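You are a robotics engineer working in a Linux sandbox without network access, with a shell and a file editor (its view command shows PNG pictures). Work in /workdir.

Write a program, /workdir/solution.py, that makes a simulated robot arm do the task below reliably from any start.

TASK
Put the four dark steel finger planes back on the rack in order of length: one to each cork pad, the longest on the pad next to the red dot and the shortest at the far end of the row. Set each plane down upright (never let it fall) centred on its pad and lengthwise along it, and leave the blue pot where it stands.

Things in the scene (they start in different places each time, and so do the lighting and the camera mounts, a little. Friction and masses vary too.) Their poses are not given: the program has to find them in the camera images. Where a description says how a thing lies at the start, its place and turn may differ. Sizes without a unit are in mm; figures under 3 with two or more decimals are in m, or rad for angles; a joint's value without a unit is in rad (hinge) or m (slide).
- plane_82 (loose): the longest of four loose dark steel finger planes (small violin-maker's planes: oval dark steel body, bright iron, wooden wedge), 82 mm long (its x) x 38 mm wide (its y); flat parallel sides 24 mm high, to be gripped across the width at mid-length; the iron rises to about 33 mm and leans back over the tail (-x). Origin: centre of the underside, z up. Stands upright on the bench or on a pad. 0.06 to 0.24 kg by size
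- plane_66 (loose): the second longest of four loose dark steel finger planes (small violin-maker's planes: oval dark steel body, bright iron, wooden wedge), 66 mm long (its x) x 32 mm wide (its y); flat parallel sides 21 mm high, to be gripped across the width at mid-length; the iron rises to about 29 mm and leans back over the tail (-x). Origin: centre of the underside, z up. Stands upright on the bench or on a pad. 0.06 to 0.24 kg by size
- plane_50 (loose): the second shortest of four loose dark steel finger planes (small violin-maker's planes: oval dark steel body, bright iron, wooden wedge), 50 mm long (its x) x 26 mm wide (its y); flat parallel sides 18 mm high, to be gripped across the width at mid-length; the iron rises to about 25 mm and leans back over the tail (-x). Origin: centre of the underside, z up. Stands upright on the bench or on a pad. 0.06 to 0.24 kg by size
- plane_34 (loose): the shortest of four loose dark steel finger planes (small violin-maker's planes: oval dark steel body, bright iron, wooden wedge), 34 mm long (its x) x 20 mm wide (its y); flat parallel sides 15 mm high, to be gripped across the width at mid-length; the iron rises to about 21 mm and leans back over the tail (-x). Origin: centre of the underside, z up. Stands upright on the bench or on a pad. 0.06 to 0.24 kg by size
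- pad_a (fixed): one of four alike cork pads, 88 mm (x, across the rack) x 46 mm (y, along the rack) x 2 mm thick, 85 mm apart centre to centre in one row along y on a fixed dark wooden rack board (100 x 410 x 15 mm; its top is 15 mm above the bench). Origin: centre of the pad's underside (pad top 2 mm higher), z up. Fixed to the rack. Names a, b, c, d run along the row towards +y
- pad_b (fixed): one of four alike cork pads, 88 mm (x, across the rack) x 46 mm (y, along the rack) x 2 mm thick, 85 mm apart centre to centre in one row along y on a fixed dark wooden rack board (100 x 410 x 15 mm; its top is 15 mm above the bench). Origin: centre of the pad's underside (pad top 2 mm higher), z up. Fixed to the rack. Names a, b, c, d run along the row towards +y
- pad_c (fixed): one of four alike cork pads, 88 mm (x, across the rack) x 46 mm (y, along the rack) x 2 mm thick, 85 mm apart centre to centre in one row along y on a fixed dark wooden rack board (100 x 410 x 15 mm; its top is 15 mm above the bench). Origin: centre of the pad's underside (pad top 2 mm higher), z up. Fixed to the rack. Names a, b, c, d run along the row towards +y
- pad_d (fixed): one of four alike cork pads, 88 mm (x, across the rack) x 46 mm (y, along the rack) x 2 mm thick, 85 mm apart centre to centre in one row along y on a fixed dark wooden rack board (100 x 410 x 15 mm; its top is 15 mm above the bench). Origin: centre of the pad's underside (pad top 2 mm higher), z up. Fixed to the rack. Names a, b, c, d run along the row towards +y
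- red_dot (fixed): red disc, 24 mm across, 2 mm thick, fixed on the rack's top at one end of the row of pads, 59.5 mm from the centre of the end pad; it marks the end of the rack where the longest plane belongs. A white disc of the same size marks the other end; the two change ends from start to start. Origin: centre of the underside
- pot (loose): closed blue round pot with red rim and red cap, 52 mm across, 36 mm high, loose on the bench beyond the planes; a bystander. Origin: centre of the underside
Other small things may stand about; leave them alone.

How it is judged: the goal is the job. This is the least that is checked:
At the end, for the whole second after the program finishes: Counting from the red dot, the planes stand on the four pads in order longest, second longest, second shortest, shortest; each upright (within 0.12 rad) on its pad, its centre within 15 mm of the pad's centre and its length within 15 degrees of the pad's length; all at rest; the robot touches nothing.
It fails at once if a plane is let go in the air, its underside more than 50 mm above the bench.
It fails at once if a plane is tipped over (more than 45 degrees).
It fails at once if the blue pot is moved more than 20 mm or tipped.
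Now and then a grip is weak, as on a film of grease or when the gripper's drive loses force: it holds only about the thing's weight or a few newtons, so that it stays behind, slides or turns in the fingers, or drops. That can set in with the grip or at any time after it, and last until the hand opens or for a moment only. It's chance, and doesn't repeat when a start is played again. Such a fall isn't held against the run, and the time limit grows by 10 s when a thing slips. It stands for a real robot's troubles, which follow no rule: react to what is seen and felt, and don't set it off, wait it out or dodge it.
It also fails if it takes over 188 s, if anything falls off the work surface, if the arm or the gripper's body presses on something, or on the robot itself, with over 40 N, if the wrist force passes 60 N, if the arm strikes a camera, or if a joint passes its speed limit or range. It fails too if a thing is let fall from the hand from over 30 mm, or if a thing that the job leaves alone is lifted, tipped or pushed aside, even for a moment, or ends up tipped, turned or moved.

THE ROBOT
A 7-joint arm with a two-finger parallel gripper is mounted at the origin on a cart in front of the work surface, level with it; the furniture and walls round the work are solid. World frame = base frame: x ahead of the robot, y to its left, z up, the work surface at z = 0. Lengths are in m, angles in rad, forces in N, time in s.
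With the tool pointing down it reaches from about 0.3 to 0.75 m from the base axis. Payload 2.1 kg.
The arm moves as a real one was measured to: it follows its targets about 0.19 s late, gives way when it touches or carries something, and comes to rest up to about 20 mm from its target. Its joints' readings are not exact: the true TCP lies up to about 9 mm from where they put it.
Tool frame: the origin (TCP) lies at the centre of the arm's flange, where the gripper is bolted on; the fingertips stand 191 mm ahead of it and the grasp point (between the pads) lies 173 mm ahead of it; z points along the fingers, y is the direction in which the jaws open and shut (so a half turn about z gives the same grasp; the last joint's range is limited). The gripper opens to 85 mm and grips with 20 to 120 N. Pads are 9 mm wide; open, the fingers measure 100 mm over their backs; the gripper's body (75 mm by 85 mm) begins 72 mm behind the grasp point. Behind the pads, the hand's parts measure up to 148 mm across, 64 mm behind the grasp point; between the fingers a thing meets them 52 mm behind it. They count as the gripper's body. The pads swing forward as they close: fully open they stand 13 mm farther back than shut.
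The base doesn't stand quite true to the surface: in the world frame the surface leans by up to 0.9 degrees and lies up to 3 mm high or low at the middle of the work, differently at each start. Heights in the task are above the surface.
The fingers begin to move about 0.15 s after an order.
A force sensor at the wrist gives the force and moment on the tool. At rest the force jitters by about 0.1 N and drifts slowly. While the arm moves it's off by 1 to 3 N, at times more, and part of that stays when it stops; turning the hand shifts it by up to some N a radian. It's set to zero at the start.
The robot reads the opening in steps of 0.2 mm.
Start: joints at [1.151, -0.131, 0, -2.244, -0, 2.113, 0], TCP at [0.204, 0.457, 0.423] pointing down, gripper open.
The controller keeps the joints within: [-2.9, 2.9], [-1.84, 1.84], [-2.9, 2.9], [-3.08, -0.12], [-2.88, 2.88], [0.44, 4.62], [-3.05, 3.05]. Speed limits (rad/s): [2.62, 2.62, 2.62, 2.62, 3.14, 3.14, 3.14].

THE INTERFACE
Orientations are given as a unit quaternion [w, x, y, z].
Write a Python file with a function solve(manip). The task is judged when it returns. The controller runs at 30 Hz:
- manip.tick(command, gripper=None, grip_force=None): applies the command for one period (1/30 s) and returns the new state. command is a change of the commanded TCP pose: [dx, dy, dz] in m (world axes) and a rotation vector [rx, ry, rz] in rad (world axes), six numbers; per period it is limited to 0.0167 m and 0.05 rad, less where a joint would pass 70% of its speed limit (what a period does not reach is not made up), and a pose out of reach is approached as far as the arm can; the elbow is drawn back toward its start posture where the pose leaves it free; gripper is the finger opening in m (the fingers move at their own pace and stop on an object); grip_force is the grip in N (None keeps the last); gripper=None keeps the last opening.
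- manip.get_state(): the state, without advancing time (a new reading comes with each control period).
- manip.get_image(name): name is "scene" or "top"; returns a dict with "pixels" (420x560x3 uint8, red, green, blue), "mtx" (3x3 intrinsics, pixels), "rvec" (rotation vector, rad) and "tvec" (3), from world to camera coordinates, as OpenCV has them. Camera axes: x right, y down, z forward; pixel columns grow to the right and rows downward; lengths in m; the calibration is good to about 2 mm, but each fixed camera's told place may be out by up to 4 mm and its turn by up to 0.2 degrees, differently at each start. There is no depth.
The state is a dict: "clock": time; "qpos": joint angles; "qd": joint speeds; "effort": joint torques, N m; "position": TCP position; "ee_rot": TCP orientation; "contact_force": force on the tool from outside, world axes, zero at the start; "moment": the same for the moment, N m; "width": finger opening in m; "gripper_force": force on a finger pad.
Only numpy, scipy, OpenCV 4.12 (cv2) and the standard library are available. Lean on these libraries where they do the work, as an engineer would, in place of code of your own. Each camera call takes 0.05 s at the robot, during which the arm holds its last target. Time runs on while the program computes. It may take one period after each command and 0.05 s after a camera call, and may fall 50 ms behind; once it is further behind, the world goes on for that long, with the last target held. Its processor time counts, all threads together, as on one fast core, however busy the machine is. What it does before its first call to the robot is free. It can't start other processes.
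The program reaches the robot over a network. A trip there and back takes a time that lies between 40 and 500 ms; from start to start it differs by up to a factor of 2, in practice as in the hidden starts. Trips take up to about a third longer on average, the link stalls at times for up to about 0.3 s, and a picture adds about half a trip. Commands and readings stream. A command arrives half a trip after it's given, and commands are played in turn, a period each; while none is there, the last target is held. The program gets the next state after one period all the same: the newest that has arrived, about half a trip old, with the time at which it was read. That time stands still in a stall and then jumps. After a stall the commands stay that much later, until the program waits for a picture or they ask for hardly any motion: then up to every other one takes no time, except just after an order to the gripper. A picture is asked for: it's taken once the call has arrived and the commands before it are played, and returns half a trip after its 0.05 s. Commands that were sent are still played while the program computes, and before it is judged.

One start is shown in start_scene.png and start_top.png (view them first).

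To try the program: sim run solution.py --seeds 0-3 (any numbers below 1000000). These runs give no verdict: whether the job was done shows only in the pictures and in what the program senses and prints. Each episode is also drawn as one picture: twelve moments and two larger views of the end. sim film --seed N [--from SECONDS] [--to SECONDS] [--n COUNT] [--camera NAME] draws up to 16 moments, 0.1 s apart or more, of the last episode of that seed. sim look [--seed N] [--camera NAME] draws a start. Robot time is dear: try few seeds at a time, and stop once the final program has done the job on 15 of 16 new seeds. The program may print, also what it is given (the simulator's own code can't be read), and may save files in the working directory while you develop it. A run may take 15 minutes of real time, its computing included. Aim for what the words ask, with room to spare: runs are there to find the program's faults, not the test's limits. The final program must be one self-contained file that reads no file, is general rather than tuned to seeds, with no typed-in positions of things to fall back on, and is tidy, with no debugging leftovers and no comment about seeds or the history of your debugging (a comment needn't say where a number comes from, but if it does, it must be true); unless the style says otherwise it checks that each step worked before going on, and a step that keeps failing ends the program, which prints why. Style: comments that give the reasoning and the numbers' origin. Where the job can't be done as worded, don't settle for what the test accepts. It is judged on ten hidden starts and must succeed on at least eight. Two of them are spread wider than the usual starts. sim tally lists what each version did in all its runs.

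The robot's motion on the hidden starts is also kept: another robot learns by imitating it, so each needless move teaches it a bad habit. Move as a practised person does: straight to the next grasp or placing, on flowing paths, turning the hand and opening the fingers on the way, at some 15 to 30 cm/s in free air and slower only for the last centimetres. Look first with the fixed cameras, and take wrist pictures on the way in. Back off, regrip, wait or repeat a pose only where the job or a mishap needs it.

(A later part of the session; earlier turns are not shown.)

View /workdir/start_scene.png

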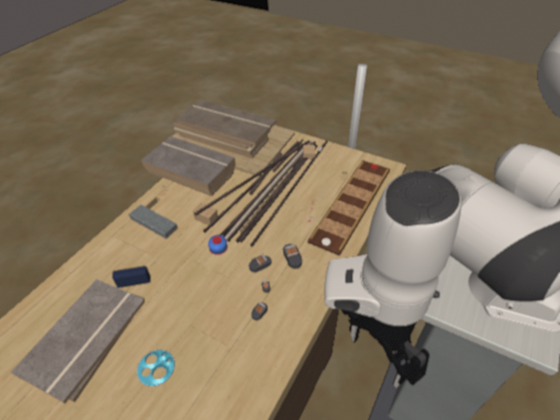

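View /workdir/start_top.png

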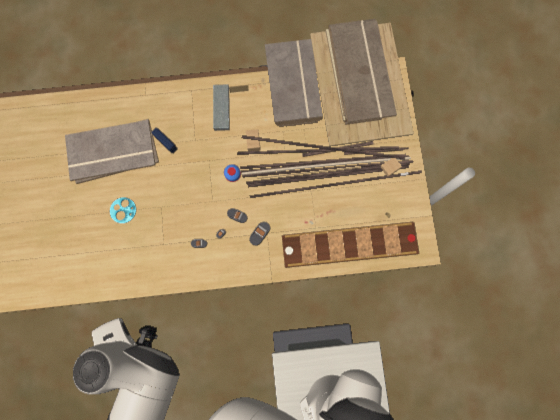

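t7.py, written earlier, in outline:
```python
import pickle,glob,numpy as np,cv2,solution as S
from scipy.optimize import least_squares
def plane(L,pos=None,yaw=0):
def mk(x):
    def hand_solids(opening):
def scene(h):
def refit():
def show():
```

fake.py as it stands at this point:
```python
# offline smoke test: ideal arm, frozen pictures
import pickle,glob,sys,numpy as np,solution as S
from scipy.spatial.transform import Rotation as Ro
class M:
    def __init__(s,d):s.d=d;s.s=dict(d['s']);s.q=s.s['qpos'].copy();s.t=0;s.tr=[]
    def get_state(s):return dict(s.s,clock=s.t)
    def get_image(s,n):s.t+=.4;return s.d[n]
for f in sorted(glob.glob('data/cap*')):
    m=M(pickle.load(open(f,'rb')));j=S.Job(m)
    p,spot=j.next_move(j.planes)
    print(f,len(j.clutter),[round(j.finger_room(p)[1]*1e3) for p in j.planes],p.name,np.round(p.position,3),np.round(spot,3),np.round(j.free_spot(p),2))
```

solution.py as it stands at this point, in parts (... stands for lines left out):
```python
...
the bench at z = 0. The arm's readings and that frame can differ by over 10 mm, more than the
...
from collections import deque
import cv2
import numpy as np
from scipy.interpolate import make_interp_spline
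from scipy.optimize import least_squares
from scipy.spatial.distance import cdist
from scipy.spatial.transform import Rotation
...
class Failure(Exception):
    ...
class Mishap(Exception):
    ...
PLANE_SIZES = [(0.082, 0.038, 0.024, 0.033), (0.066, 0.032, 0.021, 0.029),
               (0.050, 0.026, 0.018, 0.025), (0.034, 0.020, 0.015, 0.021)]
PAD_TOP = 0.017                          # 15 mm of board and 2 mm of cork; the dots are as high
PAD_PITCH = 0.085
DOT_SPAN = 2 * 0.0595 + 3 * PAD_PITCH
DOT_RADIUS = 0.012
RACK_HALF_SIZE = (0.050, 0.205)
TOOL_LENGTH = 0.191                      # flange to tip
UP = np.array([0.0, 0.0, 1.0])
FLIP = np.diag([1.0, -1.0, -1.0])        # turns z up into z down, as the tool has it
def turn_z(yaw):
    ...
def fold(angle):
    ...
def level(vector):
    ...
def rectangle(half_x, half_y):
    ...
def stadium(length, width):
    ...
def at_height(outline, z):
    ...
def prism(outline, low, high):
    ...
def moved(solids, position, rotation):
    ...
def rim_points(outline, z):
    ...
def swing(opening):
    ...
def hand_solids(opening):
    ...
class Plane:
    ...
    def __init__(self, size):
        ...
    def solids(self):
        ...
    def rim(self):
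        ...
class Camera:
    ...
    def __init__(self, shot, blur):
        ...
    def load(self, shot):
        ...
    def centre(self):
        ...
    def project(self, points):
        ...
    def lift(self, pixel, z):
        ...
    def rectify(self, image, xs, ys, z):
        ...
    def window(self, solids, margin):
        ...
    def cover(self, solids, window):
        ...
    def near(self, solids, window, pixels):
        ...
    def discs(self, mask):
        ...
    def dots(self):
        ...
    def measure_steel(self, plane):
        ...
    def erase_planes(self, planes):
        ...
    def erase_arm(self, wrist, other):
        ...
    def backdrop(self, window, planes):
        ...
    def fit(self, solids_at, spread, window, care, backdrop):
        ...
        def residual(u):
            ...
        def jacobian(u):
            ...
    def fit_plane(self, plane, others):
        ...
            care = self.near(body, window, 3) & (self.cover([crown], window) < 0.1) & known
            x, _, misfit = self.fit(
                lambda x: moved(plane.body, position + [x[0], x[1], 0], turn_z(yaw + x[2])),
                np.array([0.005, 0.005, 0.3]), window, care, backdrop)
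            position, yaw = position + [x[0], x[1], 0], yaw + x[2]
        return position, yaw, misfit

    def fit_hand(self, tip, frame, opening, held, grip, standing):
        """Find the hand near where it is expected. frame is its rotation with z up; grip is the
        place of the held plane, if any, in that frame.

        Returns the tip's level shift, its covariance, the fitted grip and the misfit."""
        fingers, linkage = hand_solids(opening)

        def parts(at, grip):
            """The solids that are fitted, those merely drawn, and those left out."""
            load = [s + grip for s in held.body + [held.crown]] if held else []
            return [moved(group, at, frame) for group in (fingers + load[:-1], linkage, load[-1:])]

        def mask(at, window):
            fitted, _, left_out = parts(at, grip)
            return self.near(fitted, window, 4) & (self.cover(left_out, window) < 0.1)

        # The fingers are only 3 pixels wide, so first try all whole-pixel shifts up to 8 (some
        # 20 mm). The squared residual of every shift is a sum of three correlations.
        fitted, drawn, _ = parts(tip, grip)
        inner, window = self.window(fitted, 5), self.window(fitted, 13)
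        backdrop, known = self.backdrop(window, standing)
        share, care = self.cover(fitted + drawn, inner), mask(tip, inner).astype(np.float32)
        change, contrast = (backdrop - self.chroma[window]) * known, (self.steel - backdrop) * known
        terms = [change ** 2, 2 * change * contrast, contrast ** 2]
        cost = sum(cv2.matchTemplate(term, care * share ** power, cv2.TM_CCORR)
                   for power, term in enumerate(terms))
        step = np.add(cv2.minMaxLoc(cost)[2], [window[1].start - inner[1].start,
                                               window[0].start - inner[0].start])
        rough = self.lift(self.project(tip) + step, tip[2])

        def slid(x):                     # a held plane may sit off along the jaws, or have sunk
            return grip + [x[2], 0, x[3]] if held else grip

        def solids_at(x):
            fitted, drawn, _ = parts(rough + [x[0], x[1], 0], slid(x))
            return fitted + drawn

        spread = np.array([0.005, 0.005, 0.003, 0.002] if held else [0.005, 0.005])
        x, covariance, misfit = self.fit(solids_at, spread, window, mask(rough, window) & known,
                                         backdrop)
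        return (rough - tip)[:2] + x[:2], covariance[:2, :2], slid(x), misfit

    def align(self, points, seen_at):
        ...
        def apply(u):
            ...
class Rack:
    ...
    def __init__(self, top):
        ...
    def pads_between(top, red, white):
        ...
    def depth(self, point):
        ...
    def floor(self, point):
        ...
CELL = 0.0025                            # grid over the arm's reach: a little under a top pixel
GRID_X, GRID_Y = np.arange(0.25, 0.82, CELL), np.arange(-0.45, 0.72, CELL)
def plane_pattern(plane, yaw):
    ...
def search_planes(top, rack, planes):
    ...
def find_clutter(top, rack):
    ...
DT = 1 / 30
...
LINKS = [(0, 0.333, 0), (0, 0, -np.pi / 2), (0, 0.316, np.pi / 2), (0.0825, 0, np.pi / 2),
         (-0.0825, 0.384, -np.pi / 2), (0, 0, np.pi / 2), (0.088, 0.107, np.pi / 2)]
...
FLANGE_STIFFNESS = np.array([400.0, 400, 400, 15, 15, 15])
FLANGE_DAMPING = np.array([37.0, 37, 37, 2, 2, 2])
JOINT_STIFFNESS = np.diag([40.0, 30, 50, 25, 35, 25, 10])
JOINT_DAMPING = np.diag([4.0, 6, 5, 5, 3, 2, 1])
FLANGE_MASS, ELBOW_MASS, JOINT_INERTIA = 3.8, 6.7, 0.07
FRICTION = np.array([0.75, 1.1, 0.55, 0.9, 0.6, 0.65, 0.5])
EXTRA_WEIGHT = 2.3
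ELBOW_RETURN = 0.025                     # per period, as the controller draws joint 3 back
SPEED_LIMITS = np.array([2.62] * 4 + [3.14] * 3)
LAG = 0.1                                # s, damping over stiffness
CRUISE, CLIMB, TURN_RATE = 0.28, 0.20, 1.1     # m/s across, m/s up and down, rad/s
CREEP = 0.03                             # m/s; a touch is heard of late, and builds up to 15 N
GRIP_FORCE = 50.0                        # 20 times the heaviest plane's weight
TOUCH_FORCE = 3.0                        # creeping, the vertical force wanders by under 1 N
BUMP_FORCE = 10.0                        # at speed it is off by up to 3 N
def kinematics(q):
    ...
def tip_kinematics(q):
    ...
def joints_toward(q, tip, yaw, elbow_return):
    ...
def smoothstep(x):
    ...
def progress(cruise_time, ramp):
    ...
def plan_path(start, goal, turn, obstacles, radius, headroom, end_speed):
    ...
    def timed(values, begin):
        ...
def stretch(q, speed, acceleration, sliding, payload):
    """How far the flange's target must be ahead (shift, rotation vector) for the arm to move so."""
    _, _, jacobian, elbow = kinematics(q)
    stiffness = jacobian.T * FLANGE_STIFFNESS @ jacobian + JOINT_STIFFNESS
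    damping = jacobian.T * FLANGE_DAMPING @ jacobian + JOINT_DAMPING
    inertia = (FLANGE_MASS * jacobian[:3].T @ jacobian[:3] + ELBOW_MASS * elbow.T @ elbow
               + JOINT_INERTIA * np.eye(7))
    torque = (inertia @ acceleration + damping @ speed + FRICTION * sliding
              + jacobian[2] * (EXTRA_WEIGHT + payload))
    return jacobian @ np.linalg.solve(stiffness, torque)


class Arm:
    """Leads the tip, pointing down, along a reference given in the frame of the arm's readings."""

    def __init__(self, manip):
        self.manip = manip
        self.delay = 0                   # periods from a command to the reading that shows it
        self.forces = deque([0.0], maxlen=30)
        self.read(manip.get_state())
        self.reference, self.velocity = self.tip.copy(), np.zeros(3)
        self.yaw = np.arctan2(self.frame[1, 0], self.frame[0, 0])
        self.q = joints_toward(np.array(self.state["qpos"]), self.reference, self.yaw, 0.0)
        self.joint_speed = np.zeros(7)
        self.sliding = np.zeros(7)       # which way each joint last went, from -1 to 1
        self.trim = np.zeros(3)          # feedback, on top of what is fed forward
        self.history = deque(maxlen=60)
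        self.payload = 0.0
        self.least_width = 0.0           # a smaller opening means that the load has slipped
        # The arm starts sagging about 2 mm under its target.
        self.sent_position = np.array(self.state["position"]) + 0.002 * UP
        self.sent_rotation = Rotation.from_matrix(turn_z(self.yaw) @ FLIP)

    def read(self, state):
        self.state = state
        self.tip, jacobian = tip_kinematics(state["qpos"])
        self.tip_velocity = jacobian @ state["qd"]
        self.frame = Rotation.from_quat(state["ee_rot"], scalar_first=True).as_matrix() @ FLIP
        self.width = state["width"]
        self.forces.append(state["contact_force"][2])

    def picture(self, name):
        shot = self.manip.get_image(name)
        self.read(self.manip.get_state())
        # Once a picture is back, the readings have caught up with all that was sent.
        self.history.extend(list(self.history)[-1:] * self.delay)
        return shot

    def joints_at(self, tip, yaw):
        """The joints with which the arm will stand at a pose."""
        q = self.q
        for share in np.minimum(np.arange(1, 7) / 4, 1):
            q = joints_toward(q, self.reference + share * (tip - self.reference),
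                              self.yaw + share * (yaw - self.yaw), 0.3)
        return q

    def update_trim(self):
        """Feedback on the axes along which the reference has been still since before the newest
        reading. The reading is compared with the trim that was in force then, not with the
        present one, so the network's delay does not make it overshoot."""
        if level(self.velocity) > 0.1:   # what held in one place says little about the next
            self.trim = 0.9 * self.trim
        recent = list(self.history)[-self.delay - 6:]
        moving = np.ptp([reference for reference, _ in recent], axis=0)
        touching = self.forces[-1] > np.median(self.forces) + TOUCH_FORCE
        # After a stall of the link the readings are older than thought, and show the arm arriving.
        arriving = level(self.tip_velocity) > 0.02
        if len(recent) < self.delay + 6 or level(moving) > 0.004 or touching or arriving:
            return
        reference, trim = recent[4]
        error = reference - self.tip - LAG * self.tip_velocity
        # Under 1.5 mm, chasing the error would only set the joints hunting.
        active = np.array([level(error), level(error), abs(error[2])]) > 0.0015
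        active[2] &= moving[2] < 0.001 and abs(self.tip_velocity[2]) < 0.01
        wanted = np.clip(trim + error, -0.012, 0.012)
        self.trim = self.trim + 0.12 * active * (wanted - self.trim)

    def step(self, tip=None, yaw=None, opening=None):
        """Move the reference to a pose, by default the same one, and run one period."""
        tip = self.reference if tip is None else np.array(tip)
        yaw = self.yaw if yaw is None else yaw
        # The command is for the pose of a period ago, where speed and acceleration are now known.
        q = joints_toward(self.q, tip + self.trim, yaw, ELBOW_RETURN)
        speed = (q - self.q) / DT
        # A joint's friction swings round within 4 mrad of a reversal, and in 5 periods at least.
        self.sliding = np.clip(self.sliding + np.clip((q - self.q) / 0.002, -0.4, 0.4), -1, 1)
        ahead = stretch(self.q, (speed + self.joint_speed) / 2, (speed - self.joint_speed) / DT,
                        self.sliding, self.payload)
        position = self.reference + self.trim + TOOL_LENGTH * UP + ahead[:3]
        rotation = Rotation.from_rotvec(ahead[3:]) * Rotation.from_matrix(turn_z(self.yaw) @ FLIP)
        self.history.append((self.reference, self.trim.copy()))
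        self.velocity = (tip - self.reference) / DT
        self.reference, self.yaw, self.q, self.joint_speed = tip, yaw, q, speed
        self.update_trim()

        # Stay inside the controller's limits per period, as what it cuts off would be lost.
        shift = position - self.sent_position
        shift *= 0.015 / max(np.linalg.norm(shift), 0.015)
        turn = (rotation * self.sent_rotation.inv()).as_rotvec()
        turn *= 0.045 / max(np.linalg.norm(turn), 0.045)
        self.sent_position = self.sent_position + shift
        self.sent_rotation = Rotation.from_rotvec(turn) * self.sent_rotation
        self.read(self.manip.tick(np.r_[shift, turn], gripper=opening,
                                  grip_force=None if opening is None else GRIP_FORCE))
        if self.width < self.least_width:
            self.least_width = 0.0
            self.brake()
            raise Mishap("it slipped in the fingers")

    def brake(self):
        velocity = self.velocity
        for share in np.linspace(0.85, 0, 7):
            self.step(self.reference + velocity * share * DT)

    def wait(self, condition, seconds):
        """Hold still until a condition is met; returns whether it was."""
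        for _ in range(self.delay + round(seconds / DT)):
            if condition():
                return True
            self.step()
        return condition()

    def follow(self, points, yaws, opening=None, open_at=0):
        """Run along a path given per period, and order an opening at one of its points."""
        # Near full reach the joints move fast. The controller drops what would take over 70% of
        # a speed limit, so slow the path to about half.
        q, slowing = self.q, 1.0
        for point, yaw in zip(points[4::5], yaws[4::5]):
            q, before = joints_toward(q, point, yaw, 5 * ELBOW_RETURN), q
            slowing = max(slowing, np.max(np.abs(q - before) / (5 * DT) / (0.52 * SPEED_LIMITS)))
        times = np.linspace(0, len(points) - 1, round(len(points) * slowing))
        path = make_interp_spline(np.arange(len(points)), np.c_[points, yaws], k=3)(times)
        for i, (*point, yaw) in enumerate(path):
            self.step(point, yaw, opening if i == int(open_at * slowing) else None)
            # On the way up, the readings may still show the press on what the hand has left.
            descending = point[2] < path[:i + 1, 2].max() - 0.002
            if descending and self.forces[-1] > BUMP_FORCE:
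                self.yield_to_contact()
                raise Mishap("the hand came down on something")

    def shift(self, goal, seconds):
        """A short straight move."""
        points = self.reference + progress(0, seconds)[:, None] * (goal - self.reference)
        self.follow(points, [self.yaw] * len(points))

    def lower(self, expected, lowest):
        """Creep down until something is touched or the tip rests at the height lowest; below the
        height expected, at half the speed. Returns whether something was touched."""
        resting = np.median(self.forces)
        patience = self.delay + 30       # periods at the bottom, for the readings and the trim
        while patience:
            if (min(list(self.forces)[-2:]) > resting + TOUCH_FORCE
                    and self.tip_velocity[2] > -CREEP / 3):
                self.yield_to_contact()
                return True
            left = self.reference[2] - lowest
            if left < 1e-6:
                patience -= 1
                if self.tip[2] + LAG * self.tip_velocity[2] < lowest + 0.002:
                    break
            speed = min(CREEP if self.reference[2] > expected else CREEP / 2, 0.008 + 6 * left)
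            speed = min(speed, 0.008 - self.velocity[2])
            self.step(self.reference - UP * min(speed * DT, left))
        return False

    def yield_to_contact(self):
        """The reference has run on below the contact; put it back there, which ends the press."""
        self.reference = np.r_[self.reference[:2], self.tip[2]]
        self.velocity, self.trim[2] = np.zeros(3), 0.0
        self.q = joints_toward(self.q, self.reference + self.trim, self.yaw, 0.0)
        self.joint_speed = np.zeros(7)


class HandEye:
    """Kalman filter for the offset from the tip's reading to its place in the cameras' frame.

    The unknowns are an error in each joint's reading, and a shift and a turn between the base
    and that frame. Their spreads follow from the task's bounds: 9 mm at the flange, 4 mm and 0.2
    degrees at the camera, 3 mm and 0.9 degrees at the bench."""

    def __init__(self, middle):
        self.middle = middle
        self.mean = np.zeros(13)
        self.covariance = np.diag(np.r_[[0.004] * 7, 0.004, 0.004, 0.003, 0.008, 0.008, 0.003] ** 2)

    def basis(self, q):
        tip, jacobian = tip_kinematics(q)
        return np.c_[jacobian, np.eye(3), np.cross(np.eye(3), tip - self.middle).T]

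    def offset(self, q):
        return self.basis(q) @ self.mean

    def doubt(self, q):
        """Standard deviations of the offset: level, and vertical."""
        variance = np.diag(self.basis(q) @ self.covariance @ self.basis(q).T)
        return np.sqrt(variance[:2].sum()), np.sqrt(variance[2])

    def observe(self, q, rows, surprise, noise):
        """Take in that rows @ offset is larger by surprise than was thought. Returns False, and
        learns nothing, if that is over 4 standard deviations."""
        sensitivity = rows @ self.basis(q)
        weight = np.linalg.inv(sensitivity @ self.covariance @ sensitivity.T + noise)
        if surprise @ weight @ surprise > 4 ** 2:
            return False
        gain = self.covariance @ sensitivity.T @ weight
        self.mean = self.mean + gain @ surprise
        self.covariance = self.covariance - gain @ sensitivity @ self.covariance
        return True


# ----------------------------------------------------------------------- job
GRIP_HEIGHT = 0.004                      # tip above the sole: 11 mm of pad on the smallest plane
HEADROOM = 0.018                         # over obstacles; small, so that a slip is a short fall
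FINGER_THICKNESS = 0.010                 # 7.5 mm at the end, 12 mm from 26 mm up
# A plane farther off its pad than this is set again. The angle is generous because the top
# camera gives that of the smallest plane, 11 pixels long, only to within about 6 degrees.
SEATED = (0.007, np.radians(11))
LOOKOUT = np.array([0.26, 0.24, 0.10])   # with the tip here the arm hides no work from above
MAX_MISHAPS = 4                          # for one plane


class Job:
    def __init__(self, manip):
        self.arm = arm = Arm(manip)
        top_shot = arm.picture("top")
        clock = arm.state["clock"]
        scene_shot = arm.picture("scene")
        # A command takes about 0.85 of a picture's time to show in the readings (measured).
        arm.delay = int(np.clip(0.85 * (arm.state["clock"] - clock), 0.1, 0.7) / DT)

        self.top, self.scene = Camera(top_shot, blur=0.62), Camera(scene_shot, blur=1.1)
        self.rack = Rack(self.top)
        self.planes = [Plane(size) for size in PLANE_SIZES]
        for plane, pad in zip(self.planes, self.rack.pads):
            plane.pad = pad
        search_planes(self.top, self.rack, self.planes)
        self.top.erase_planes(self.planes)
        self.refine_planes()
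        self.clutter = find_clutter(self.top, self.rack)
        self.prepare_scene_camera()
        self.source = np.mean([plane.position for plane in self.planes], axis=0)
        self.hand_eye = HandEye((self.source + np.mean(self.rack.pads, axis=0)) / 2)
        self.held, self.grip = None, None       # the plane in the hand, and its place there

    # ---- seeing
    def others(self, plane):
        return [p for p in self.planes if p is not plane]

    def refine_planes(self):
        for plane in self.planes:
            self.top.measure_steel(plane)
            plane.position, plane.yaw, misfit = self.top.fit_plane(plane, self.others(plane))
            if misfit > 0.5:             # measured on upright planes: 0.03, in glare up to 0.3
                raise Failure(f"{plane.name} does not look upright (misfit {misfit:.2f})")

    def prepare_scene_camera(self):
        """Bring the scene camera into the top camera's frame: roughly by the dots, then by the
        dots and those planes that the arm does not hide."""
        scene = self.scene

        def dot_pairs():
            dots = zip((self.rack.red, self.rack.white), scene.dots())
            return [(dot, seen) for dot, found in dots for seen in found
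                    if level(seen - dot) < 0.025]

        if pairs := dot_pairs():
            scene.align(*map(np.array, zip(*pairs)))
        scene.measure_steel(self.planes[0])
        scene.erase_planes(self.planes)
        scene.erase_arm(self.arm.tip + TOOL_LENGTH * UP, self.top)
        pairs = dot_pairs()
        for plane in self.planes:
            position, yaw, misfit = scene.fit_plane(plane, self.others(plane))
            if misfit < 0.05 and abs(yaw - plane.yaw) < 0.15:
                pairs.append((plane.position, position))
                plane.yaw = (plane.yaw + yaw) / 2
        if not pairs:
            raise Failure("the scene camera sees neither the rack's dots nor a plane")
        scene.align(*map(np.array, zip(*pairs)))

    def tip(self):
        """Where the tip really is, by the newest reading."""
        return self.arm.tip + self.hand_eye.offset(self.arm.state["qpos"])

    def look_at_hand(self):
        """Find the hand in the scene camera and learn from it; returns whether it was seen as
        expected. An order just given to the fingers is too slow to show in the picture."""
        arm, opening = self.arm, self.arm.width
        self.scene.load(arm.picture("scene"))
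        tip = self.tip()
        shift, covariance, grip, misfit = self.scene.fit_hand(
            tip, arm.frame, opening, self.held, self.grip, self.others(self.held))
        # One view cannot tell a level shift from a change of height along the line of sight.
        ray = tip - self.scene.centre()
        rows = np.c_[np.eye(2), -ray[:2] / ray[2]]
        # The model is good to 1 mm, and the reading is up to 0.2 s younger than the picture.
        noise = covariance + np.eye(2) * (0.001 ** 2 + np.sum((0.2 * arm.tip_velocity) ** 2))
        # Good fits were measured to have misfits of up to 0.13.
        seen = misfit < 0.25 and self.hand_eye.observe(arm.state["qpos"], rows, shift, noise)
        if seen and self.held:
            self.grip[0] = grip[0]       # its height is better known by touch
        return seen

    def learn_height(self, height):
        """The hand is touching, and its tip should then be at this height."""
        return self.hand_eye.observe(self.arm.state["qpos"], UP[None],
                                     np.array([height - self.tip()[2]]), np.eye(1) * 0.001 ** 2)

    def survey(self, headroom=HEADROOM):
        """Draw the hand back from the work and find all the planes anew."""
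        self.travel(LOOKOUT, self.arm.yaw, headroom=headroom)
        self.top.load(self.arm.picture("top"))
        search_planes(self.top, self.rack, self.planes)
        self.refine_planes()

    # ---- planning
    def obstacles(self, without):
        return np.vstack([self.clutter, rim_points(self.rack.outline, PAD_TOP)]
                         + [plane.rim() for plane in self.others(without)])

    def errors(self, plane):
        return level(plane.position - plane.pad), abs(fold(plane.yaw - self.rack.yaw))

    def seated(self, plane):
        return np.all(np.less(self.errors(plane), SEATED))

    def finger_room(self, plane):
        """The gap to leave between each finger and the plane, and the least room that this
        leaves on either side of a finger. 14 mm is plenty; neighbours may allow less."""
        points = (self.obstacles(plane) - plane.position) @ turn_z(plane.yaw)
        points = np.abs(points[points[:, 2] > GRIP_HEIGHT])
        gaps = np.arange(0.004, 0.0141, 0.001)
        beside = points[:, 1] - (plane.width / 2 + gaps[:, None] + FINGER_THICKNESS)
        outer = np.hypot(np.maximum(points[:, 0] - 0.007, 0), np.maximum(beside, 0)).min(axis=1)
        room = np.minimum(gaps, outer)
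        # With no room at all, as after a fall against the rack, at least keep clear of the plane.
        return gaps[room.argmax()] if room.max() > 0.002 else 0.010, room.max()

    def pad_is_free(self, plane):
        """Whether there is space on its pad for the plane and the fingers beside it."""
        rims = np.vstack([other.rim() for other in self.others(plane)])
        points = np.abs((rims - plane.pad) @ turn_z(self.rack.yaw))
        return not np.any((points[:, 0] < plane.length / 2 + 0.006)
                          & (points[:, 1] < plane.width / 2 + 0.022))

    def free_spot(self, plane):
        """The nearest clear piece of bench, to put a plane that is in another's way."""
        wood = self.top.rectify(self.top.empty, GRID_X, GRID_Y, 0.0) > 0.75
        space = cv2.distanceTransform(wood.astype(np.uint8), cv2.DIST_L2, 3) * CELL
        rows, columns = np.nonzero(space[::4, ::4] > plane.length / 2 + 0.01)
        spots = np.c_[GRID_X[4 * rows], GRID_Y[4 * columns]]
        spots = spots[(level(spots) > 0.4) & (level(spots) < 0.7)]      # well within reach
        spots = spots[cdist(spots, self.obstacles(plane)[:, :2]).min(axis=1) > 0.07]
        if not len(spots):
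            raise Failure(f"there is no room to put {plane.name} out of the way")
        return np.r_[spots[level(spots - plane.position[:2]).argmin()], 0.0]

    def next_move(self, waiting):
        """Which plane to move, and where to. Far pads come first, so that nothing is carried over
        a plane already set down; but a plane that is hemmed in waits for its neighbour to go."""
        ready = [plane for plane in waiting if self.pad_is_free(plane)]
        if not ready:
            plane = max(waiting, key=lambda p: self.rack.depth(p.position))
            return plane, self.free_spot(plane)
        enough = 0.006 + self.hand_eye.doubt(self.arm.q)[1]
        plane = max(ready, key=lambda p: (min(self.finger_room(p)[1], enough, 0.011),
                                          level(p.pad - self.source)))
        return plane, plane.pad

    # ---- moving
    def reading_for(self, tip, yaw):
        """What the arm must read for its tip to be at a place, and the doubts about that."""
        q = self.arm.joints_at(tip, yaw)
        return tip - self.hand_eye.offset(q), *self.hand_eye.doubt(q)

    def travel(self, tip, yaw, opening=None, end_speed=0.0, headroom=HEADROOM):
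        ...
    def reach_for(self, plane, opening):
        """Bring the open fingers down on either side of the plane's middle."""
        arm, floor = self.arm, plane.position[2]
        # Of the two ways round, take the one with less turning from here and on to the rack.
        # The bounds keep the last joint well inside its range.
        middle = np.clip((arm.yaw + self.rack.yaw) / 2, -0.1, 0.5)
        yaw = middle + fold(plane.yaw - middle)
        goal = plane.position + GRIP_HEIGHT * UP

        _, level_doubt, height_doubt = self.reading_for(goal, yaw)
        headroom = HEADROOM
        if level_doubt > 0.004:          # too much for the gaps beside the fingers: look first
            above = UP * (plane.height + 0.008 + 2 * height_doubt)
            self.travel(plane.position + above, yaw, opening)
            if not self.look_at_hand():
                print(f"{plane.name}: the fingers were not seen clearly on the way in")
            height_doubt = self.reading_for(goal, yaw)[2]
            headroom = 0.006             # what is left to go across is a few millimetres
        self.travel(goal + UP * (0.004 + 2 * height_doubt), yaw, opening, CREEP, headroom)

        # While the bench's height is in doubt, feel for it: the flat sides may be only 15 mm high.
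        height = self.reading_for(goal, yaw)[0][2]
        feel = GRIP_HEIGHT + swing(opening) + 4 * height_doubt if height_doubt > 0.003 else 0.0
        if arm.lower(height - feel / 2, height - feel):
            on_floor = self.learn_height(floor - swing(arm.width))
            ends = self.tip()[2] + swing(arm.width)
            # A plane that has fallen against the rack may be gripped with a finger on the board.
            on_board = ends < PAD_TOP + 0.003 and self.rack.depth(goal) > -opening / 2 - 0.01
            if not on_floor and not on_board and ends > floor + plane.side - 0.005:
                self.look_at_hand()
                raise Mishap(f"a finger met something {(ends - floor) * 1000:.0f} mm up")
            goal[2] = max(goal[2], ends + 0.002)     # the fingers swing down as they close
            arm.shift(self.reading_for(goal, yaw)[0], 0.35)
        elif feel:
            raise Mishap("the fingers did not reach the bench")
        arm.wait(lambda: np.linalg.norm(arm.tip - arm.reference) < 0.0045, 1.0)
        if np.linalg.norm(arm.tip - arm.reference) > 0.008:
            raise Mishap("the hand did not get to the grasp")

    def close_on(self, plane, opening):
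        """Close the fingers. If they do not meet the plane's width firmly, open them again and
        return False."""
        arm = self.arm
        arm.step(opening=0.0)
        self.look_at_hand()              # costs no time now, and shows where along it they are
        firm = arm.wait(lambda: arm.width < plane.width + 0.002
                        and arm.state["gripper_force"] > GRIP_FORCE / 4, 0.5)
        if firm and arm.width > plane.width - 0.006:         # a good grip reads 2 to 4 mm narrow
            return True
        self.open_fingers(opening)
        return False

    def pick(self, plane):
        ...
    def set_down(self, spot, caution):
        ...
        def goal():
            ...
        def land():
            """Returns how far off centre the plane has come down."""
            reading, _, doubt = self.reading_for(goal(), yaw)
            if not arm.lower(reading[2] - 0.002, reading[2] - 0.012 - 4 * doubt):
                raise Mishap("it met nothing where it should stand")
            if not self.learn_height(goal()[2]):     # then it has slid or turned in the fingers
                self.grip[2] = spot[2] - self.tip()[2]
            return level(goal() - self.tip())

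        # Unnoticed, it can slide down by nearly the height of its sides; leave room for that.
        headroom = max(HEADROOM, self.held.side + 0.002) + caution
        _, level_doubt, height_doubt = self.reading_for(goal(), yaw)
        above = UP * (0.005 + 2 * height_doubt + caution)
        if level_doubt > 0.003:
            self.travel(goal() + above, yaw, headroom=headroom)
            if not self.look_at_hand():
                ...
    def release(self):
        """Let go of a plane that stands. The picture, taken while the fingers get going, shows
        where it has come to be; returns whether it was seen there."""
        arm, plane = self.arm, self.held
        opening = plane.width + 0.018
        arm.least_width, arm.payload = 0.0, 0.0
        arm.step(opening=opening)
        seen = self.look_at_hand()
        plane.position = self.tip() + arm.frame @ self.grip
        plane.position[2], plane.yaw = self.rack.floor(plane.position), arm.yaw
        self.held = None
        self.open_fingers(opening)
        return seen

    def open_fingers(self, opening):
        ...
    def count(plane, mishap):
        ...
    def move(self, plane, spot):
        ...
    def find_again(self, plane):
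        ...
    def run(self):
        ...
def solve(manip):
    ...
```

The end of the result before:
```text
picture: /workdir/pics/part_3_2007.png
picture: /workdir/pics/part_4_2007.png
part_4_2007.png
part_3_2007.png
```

```bash
cd /workdir; sim run dev.py --seeds 2007 | grep -vE 'lower False'
```

```text
seed 2007: ran (43.96 s, 0.51 s of it while the program computed)
  peaks (forces smoothed over 0.04 s; joint_speed as a share of its limit): {'wrist_N': 14.86, 'joint_speed': 0.39}
  printed:
      0.7 init cpu 0.56 delay 9 room [14. 14. 14. 11.]
      3.1   hand shift [-0.4 -6.2] sd [0.4 0.9] misfit 0.074 cpu 0.024 v [-1.4  9.7  2.3]
      3.1     obs [-0.4 -6.2] True off [-0.5 -4.6  0.9] doubt [3.7 3.5]
      4.7 lower True track [ 1.1 -0.8  0. ] trim [-0.5  0.1  0. ] w 66.0 F 9.9  
      4.7     obs [-6.2] True off [ 0.7 -7.9 -4.8] doubt [3.1 1. ]
      5.8   hand shift [  3.8 -23.4] sd [0.4 1.4] misfit 0.037 cpu 0.036 v [  5.6 -12.5  -0. ]
      5.8     obs [  3.8 -23.4] False off [ 0.7 -7.8 -4.8] doubt [3.1 1. ]
      5.9 pick None track [ 3.6 -1.4 -1.4] trim [-2.5  0.4  0.6] w 36.7 F 23.1 [-2.9  0.  -2.6] plane_82
      8.6   hand shift [0.3 6.9] sd [0.4 0.8] misfit 0.031 cpu 0.056 v [ 5.6 10.5 -0. ]
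      8.6     obs [0.3 6.9] True off [-0.9 -4.3 -6.8] doubt [3.  2.3]
     10.0 lower True track [0.1 0.3 0. ] trim [-0.2  0.6  0. ] w 35.6 F 5.9  
     10.0     obs [5.3] True off [-1.8 -1.9 -2.3] doubt [2.8 0.9]
     10.4   hand shift [-1.8  6.8] sd [0.4 1. ] misfit 0.026 cpu 0.048 v [ -7.9   2.4 -11.7]
     10.4     obs [-1.8  6.8] True off [-2.2 -0.3 -2.6] doubt [2.4 0.9]
     10.5 release True track [-0.3  0.1 -1. ] trim [-0.2  0.6  0. ] w 55.0 F -0.0 [ 0.1  0.  -2.6] 
     13.7   hand shift [-4.4  3.8] sd [0.2 0.4] misfit 0.065 cpu 0.032 v [-0.6  1.8 -0.1]
     13.7     obs [-4.4  3.8] True off [-4.1 -0.9 -3.9] doubt [1.5 1.1]
     13.9 pick None track [ 1.1  0.6 -1.1] trim [-0.  -0.5  0. ] w 30.7 F 27.8 [-2.6 -0.  -2.6] plane_66
     16.8 lower True track [ 1.6 -1.7  0. ] trim [-0.5  1.1  0. ] w 29.6 F 3.9  
     16.8     obs [-0.6] True off [-4.1  1.1 -2.8] doubt [1.9 0.6]
     17.4   hand shift [-1.3  1.2] sd [0.8 0.6] misfit 0.071 cpu 0.040 v [-5.5  7.1 -9.8]
     17.4     obs [-1.3  1.2] True off [-4.3  1.3 -2.9] doubt [1.7 0.6]
     17.5 release True track [ 1.7 -0.9 -0.9] trim [-0.7  1.2  0. ] w 44.2 F 0.2 [-2.2 -0.  -2.6] 
     20.9   hand shift [-1.8  2.7] sd [0.2 0.3] misfit 0.043 cpu 0.020 v [ 1.3 -0.6  0.7]
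     20.9     obs [-1.8  2.7] True off [-4.7 -0.2 -5.9] doubt [1.3 1.3]
     21.1 pick None track [ 0.3  0.2 -1.2] trim [-0.  0.  0.] w 24.6 F 17.4 [ 2.  -0.  -2.5] plane_50
     23.9 lower True track [ 1.8 -1.1  0. ] trim [-1.1  0.9  0. ] w 23.4 F 2.8  
     23.9     obs [1.] True off [-4.3  1.9 -3. ] doubt [1.4 0.5]
     24.3   hand shift [-1.1  0.9] sd [0.5 0.6] misfit 0.051 cpu 0.040 v [-9.4 -0.4 -8.9]
     24.3     obs [-1.1  0.9] True off [-4.4  2.  -3. ] doubt [1.3 0.5]
     24.4 release True track [ 1.2 -1.2 -1. ] trim [-1.2  1.   0. ] w 40.6 F -0.2 [ 4.  -0.  -2.5] 
     27.7   hand shift [-0.9  0.9] sd [0.2 0.3] misfit 0.080 cpu 0.052 v [ 1.4 -1.6 -0.3]
     27.7     obs [-0.9  0.9] True off [-5.2  0.2 -4.5] doubt [1.1 1.1]
     27.9 pick None track [ 1.2  0.4 -1. ] trim [ 0.2 -0.4  0.8] w 17.1 F 0.5 [-1.   0.  -2.9] plane_34
     30.5 lower True track [ 2.9 -0.1  0. ] trim [-2.1  0.8  0. ] w 19.6 F 3.0  
     30.5     obs [2.7] True off [-4.9  1.8 -2.9] doubt [1.1 0.5]
     31.0   hand shift [-0.8  1.1] sd [0.4 0.5] misfit 0.033 cpu 0.028 v [-6.1 -5.5 -4.4]
     31.0     obs [-0.8  1.1] True off [-4.9  2.  -2.9] doubt [1.  0.5]
     31.0 release True track [ 3.9  0.1 -0.5] trim [-2.5  0.8  0. ] w 33.2 F -0.0 [-0.9  0.  -2.9] 
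     33.3 survey [array([-2.6,  9.5, -0.6]), array([0.7, 1.8, 1.6]), array([2.3, 1. , 1.4]), array([ 4.1,  1.9, -1.5])]
    plane_82: it is not seen square on its pad
     37.1   hand shift [-0.2  3. ] sd [0.3 1. ] misfit 0.042 cpu 0.020 v [-0.4 -0.3 -1.7]
     37.1     obs [-0.2  3. ] True off [-4.   4.2 -2.1] doubt [1.3 0.6]
     37.3 pick None track [ 1.2 -0.5 -0.9] trim [-0.   0.6  0.9] w 35.8 F -1.1 [-1.2 -0.  -2.9] plane_82
     38.9 lower True track [0.8 0.3 0. ] trim [-1.3  0.6  0. ] w 36.7 F 2.8  
     38.9     obs [0.9] True off [-3.9  4.7 -1.8] doubt [1.3 0.5]
     39.3   hand shift [1.2 0.2] sd [0.4 0.8] misfit 0.027 cpu 0.032 v [-3.8 -2.8 -5.5]
     39.3     obs [1.2 0.2] True off [-3.7  4.7 -1.8] doubt [1.2 0.5]
     39.4 release True track [ 0.8 -0.  -0.6] trim [-1.3  0.6  0. ] w 51.3 F -0.3 [-1.6 -0.  -2.9] 
     42.4 survey [array([ 1.2,  1.4, -1.2]), array([0.7, 1.8, 1.4]), array([2.1, 1. , 0.7]), array([4. , 2.2, 0.1])]
    plane_82 is on its pad, off by 1.8 mm and 1.2 degrees
    plane_66 is on its pad, off by 2.0 mm and 1.4 degrees
    plane_50 is on its pad, off by 2.4 mm and 0.7 degrees
    plane_34 is on its pad, off by 4.6 mm and 0.1 degrees
    log cd4ae0
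seed 2007 drawn, picture: /workdir/pics/film_35_2007.png
1 run
```

```bash
cd /workdir; rm -f data/run_b015c7.pkl; cat > t9.py <<'E'
from t7 import *
H=[]
for h in pickle.load(open('data/run_cd4ae0.pkl','rb'))['hand'][:4]:
    c=S.Camera.__new__(S.Camera);c.matrix,c.rotation,c.shift,c.steel,c.gain,c.empty,c.chroma,c.colour=h['cam'];c.blur=1.1
    h['c']=c;h['held']=h['held'] and plane(h['held']);h['st']=[plane(*a) for a in h['st']];h['tip']=h['tip']+[*h['shift'],0];H.append(h)
out=[]
for h in H:
    c=h['c'];u=c.project(h['tip']+[0,0,.02]).astype(int);w=np.s_[u[1]-28:u[1]+28,u[0]-25:u[0]+25];f,d,l=scene(h)
    b,k=c.backdrop(w,h['st']);a=c.cover(f+d,w);care=c.near(f,w,4)&(c.cover(l,w)<.1)&k;r=(c.chroma[w]-b-a*(c.steel-b))*120+128
    o=cv2.resize(np.clip(np.vstack([c.colour[w][...,::-1]/c.gain,np.dstack([c.chroma[w]*150+40]*3),np.dstack([r,r,r*np.where(care,1,.6)])]),0,255).astype('uint8'),None,fx=8,fy=8,interpolation=0)
    for p in f+d:cv2.polylines(o,[cv2.convexHull(((c.project(p)-u+[25.5,28.5])*8).astype(np.int32))],True,(0,255,0))
    out.append(o)
cv2.imwrite('m.png',np.hstack(out))
E
python3 t9.py
```

View /workdir/m.png

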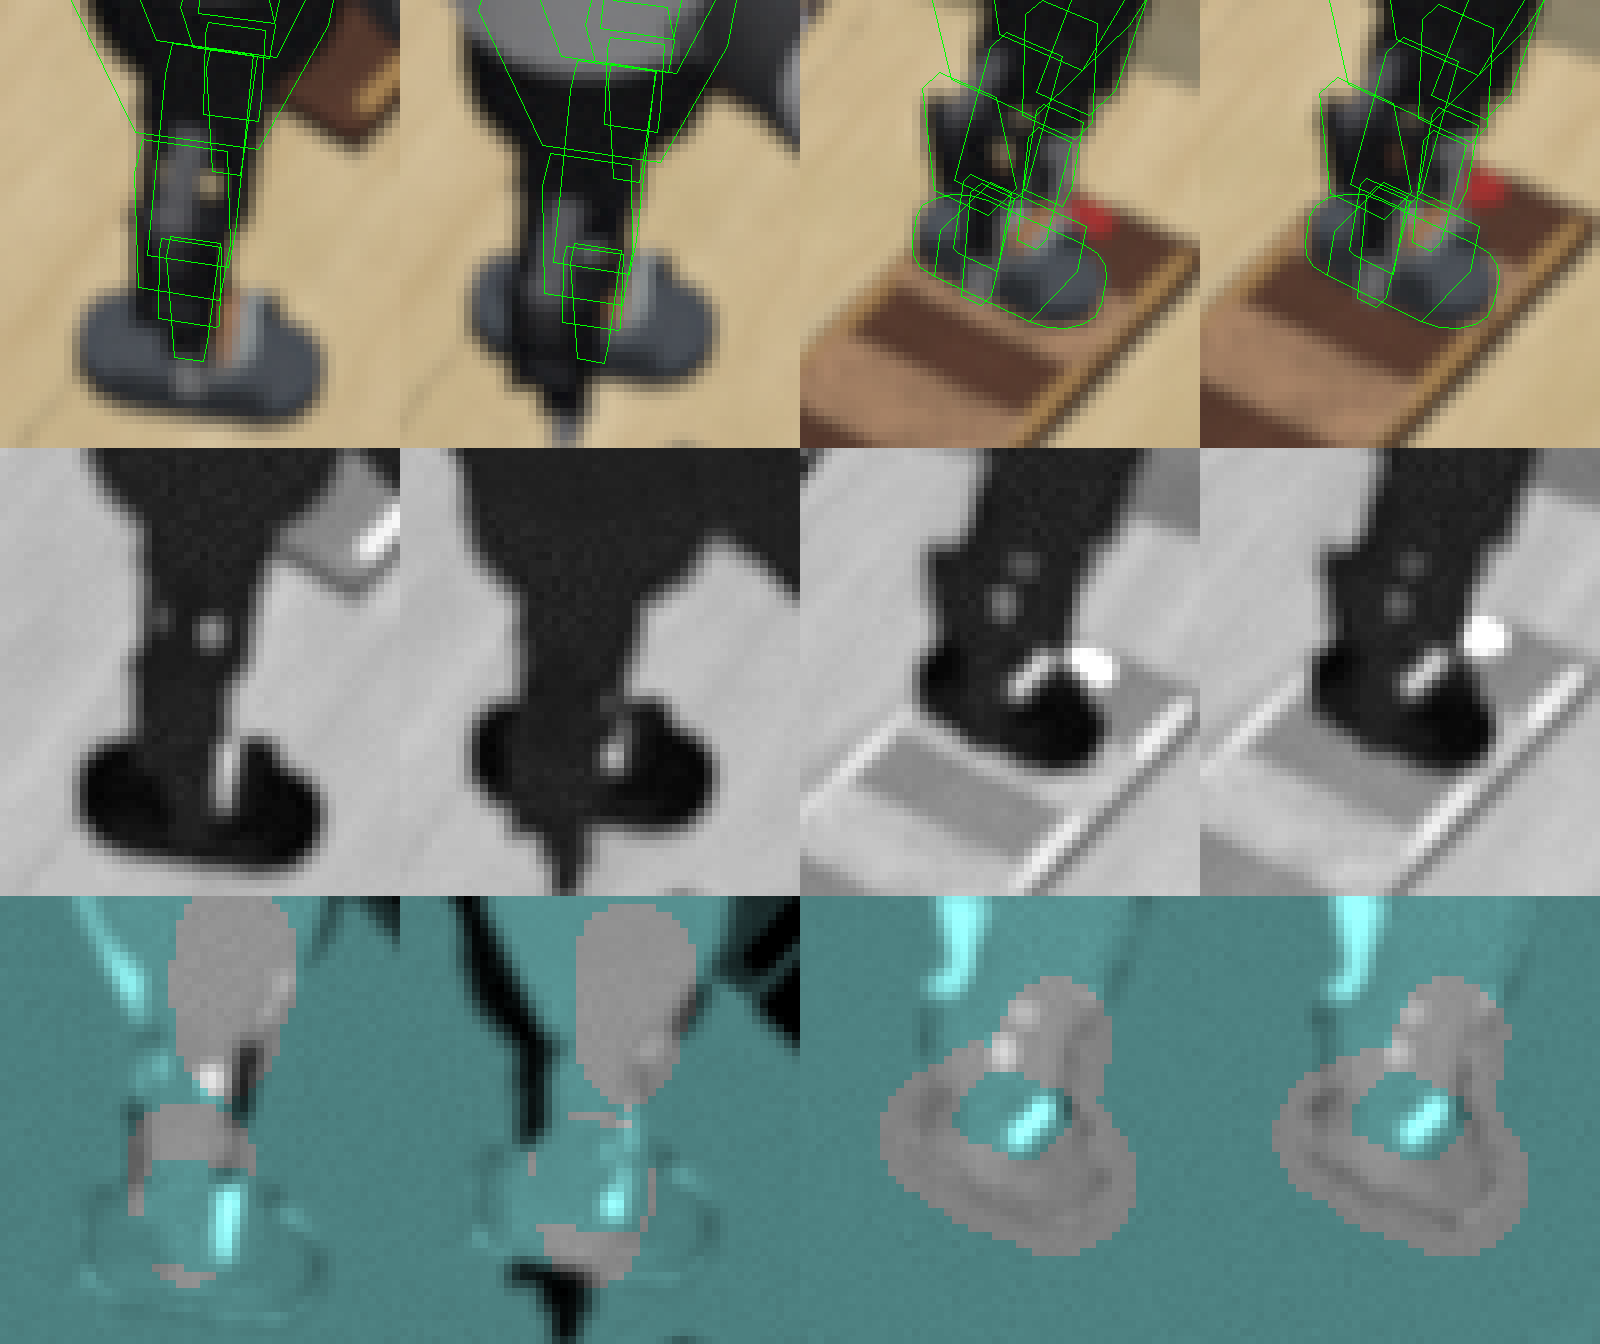

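```bash
cd /workdir; cp solution.py v1.py; python3 - <<'E'
s=open('solution.py').read()
def rep(a,b):
    global s
    assert s.count(a)==1,(s.count(a),a)
    s=s.replace(a,b)
rep("    def fit_hand(self",'''    def fingertip_shows(self, tip, frame, opening, standing, margin):
        """The share of wood, against which grey shows, within margin pixels of the nearer
        fingertip. The farther one may be hidden by the hand itself."""
        ends = tip + np.outer([1, -1], frame[:, 1]) * (opening / 2 + 0.004) + swing(opening) * UP
        end = ends[level(ends - self.centre()).argmin()]
        backdrop, known = self.backdrop(self.window([end], margin), standing)
        return np.mean((backdrop > 0.4) & known)

    def fit_hand(self''')
rep("""        inner, window = self.window(fitted, 5), self.window(fitted, 13)
        backdrop, known = self.backdrop(window, standing)
        share, care = self.cover(fitted + drawn, inner), mask(tip, inner).astype(np.float32)
""","""        inner, window = self.window(fitted, 11), self.window(fitted, 19)
        backdrop, known = self.backdrop(window, standing)
        # The space under the fingers counts too, or the model could hide in the dark hand above.
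        below = moved(fingers[:2], tip - 0.03 * UP, frame)
        care = mask(tip, inner) | self.near(below, inner, 4) & ~self.near(fitted, inner, 4)
        share, care = self.cover(fitted + drawn, inner), care.astype(np.float32)
""")
a=s.index("    def look_at_hand");b=s.index("    def learn_height")
s=s[:a]+'''    def look_at_hand(self):
        """Find the hand in the scene camera and learn from it. Returns where the tip was seen, or
        None. An order just given to the fingers is too slow to show in the picture."""
        arm, opening, standing = self.arm, self.arm.width, self.others(self.held)
        self.scene.load(arm.picture("scene"))
        tip = self.tip()
        shift, covariance, grip, misfit = self.scene.fit_hand(tip, arm.frame, opening, self.held,
                                                              self.grip, standing)
        seen = tip + np.r_[shift, 0]
        # One view cannot tell a level shift from a change of height along the line of sight.
        ray = tip - self.scene.centre()
        rows = np.c_[np.eye(2), -ray[:2] / ray[2]]
        # The model is good to 1 mm, and the reading is some 0.1 s younger than the picture.
        noise = covariance + np.eye(2) * (0.001 ** 2 + np.sum((0.1 * arm.tip_velocity) ** 2))
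        if not self.held and self.scene.fingertip_shows(seen, arm.frame, opening, standing, 2) < 0.6:
            # Grey on grey, the finger's end is lost, and only its place sideways is known.
            noise += np.outer(ray[:2], ray[:2]) * (0.015 / level(ray)) ** 2
        # Good fits were measured to have misfits of up to 0.13.
        if misfit > 0.3 or not self.hand_eye.observe(arm.state["qpos"], rows, shift, noise):
            return None
        if self.held:
            self.grip[0] = grip[0]       # its height is better known by touch
        return seen

'''+s[b:]
rep("    # ---- moving\n",'''    def viewpoint(self, plane, yaw, opening, height_doubt):
        """Where to show the hand to the scene camera on the way to a plane: as near above it as
        lets a fingertip stand out against wood, even if the hand is 15 mm (6 pixels) out."""
        above = plane.position + UP * (plane.height + 0.008 + 2 * height_doubt)
        ways = [(source - above) * [1, 1, 0] / (level(source - above) + 1e-6) + 0.6 * UP
                for source in (self.tip(), self.scene.centre())]
        points = [above + back * way for back in (0.0, 0.03, 0.05, 0.08) for way in ways]
        return max(points, key=lambda point: min(
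            0.9, self.scene.fingertip_shows(point, turn_z(yaw), opening, self.planes, 6)))

    # ---- moving
''')
rep("""            above = UP * (plane.height + 0.008 + 2 * height_doubt)
            self.travel(plane.position + above, yaw, opening)
            if not self.look_at_hand():
""","""            self.travel(self.viewpoint(plane, yaw, opening, height_doubt), yaw, opening)
            if self.look_at_hand() is None:
""")
rep("""            headroom = 0.006             # what is left to go across is a few millimetres
""","""            headroom = 0.010             # the rest of the way is short and slow
""")
rep("""            if not self.look_at_hand():
                print(f"{self.held.name}""","""            if self.look_at_hand() is None:
                print(f"{self.held.name}""")
rep("""        plane.position = self.tip() + arm.frame @ self.grip
""","""        plane.position = (self.tip() if seen is None else seen) + arm.frame @ self.grip
""")
rep("""        self.open_fingers(opening)
        return seen
""","""        self.open_fingers(opening)
        return seen is not None
""")
open('solution.py','w').write(s)
E
cat > t10.py <<'E'
from t7 import *
import v1,time
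rng=np.random.default_rng(0)
for name,M in (('old',v1),('new',S)):
    bad=0;tot=0
    for n,h in enumerate(V):
        R=[]
        for k in range(6):
            d=np.r_[rng.uniform(-.011,.011,2),0]*(k>0)
            r=M.Camera.fit_hand(h['c'],h['tip']+d,h['frame'],h['w'],h['held'],h['grip'],h['st']);R.append(np.r_[(d[:2]+r[0])*1e3,r[3]*100])
        R=np.array(R);e=np.linalg.norm(R[:,:2]-np.median(R[:,:2],0),axis=1);bad+=(e>3).sum();tot+=6
        if name=='new' and (e.max()>3 or abs(np.median(R[:,:2],0)).max()>2):print(n,bool(h['held']),'shows %.2f'%h['c'].fingertip_shows(h['tip']+[*np.median(R[:,:2],0)/1e3,0],h['frame'],h['w'],h['st'],2),R.T.ravel())
    print(name,bad,tot)
E
python3 t10.py
cat >> fake.py <<'E'
    o=[]
    for p in j.planes:
        yaw=.5+S.fold(p.yaw-.5);v=j.viewpoint(p,yaw,p.width+.028,.0055);o.append((round(S.level(v-p.position)*1e3),round(float(j.scene.fingertip_shows(v,S.turn_z(yaw),p.width+.028,j.planes,6)),2)))
    print('   ',o)
E
python3 fake.py | grep '^  '
```

```text
old 10 696
94 False shows 1.00 [-4.  -4.6 -4.7 -0.1 -0.2 -0.  28.4 29.1 29.   1.5  0.5  0.6  7.2  7.4  6.9  3.8  4.4  3.7]
new 6 696
    [(30, 0.93), (50, 1.0), (30, 1.0), (0, 0.98)]
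    [(0, 0.93), (80, 1.0), (0, 0.99), (0, 1.0)]
    [(30, 0.99), (30, 1.0), (0, 1.0), (50, 0.98)]
    [(30, 1.0), (50, 0.93), (50, 1.0), (30, 1.0)]
    [(0, 1.0), (50, 1.0), (50, 0.96), (50, 0.96)]
    [(0, 1.0), (0, 0.98), (80, 1.0), (0, 1.0)]
    [(30, 1.0), (50, 0.91), (30, 1.0), (0, 1.0)]
    [(50, 0.92), (0, 0.91), (30, 0.91), (0, 1.0)]
    [(0, 0.96), (0, 0.92), (0, 1.0), (30, 0.97)]
    [(50, 1.0), (30, 1.0), (0, 0.99), (30, 1.0)]
    [(50, 1.0), (30, 0.94), (0, 1.0), (0, 1.0)]
    [(80, 1.0), (0, 1.0), (30, 1.0), (50, 0.99)]
    [(30, 1.0), (30, 1.0), (0, 1.0), (0, 1.0)]
    [(30, 1.0), (0, 1.0), (0, 1.0), (50, 0.93)]
```

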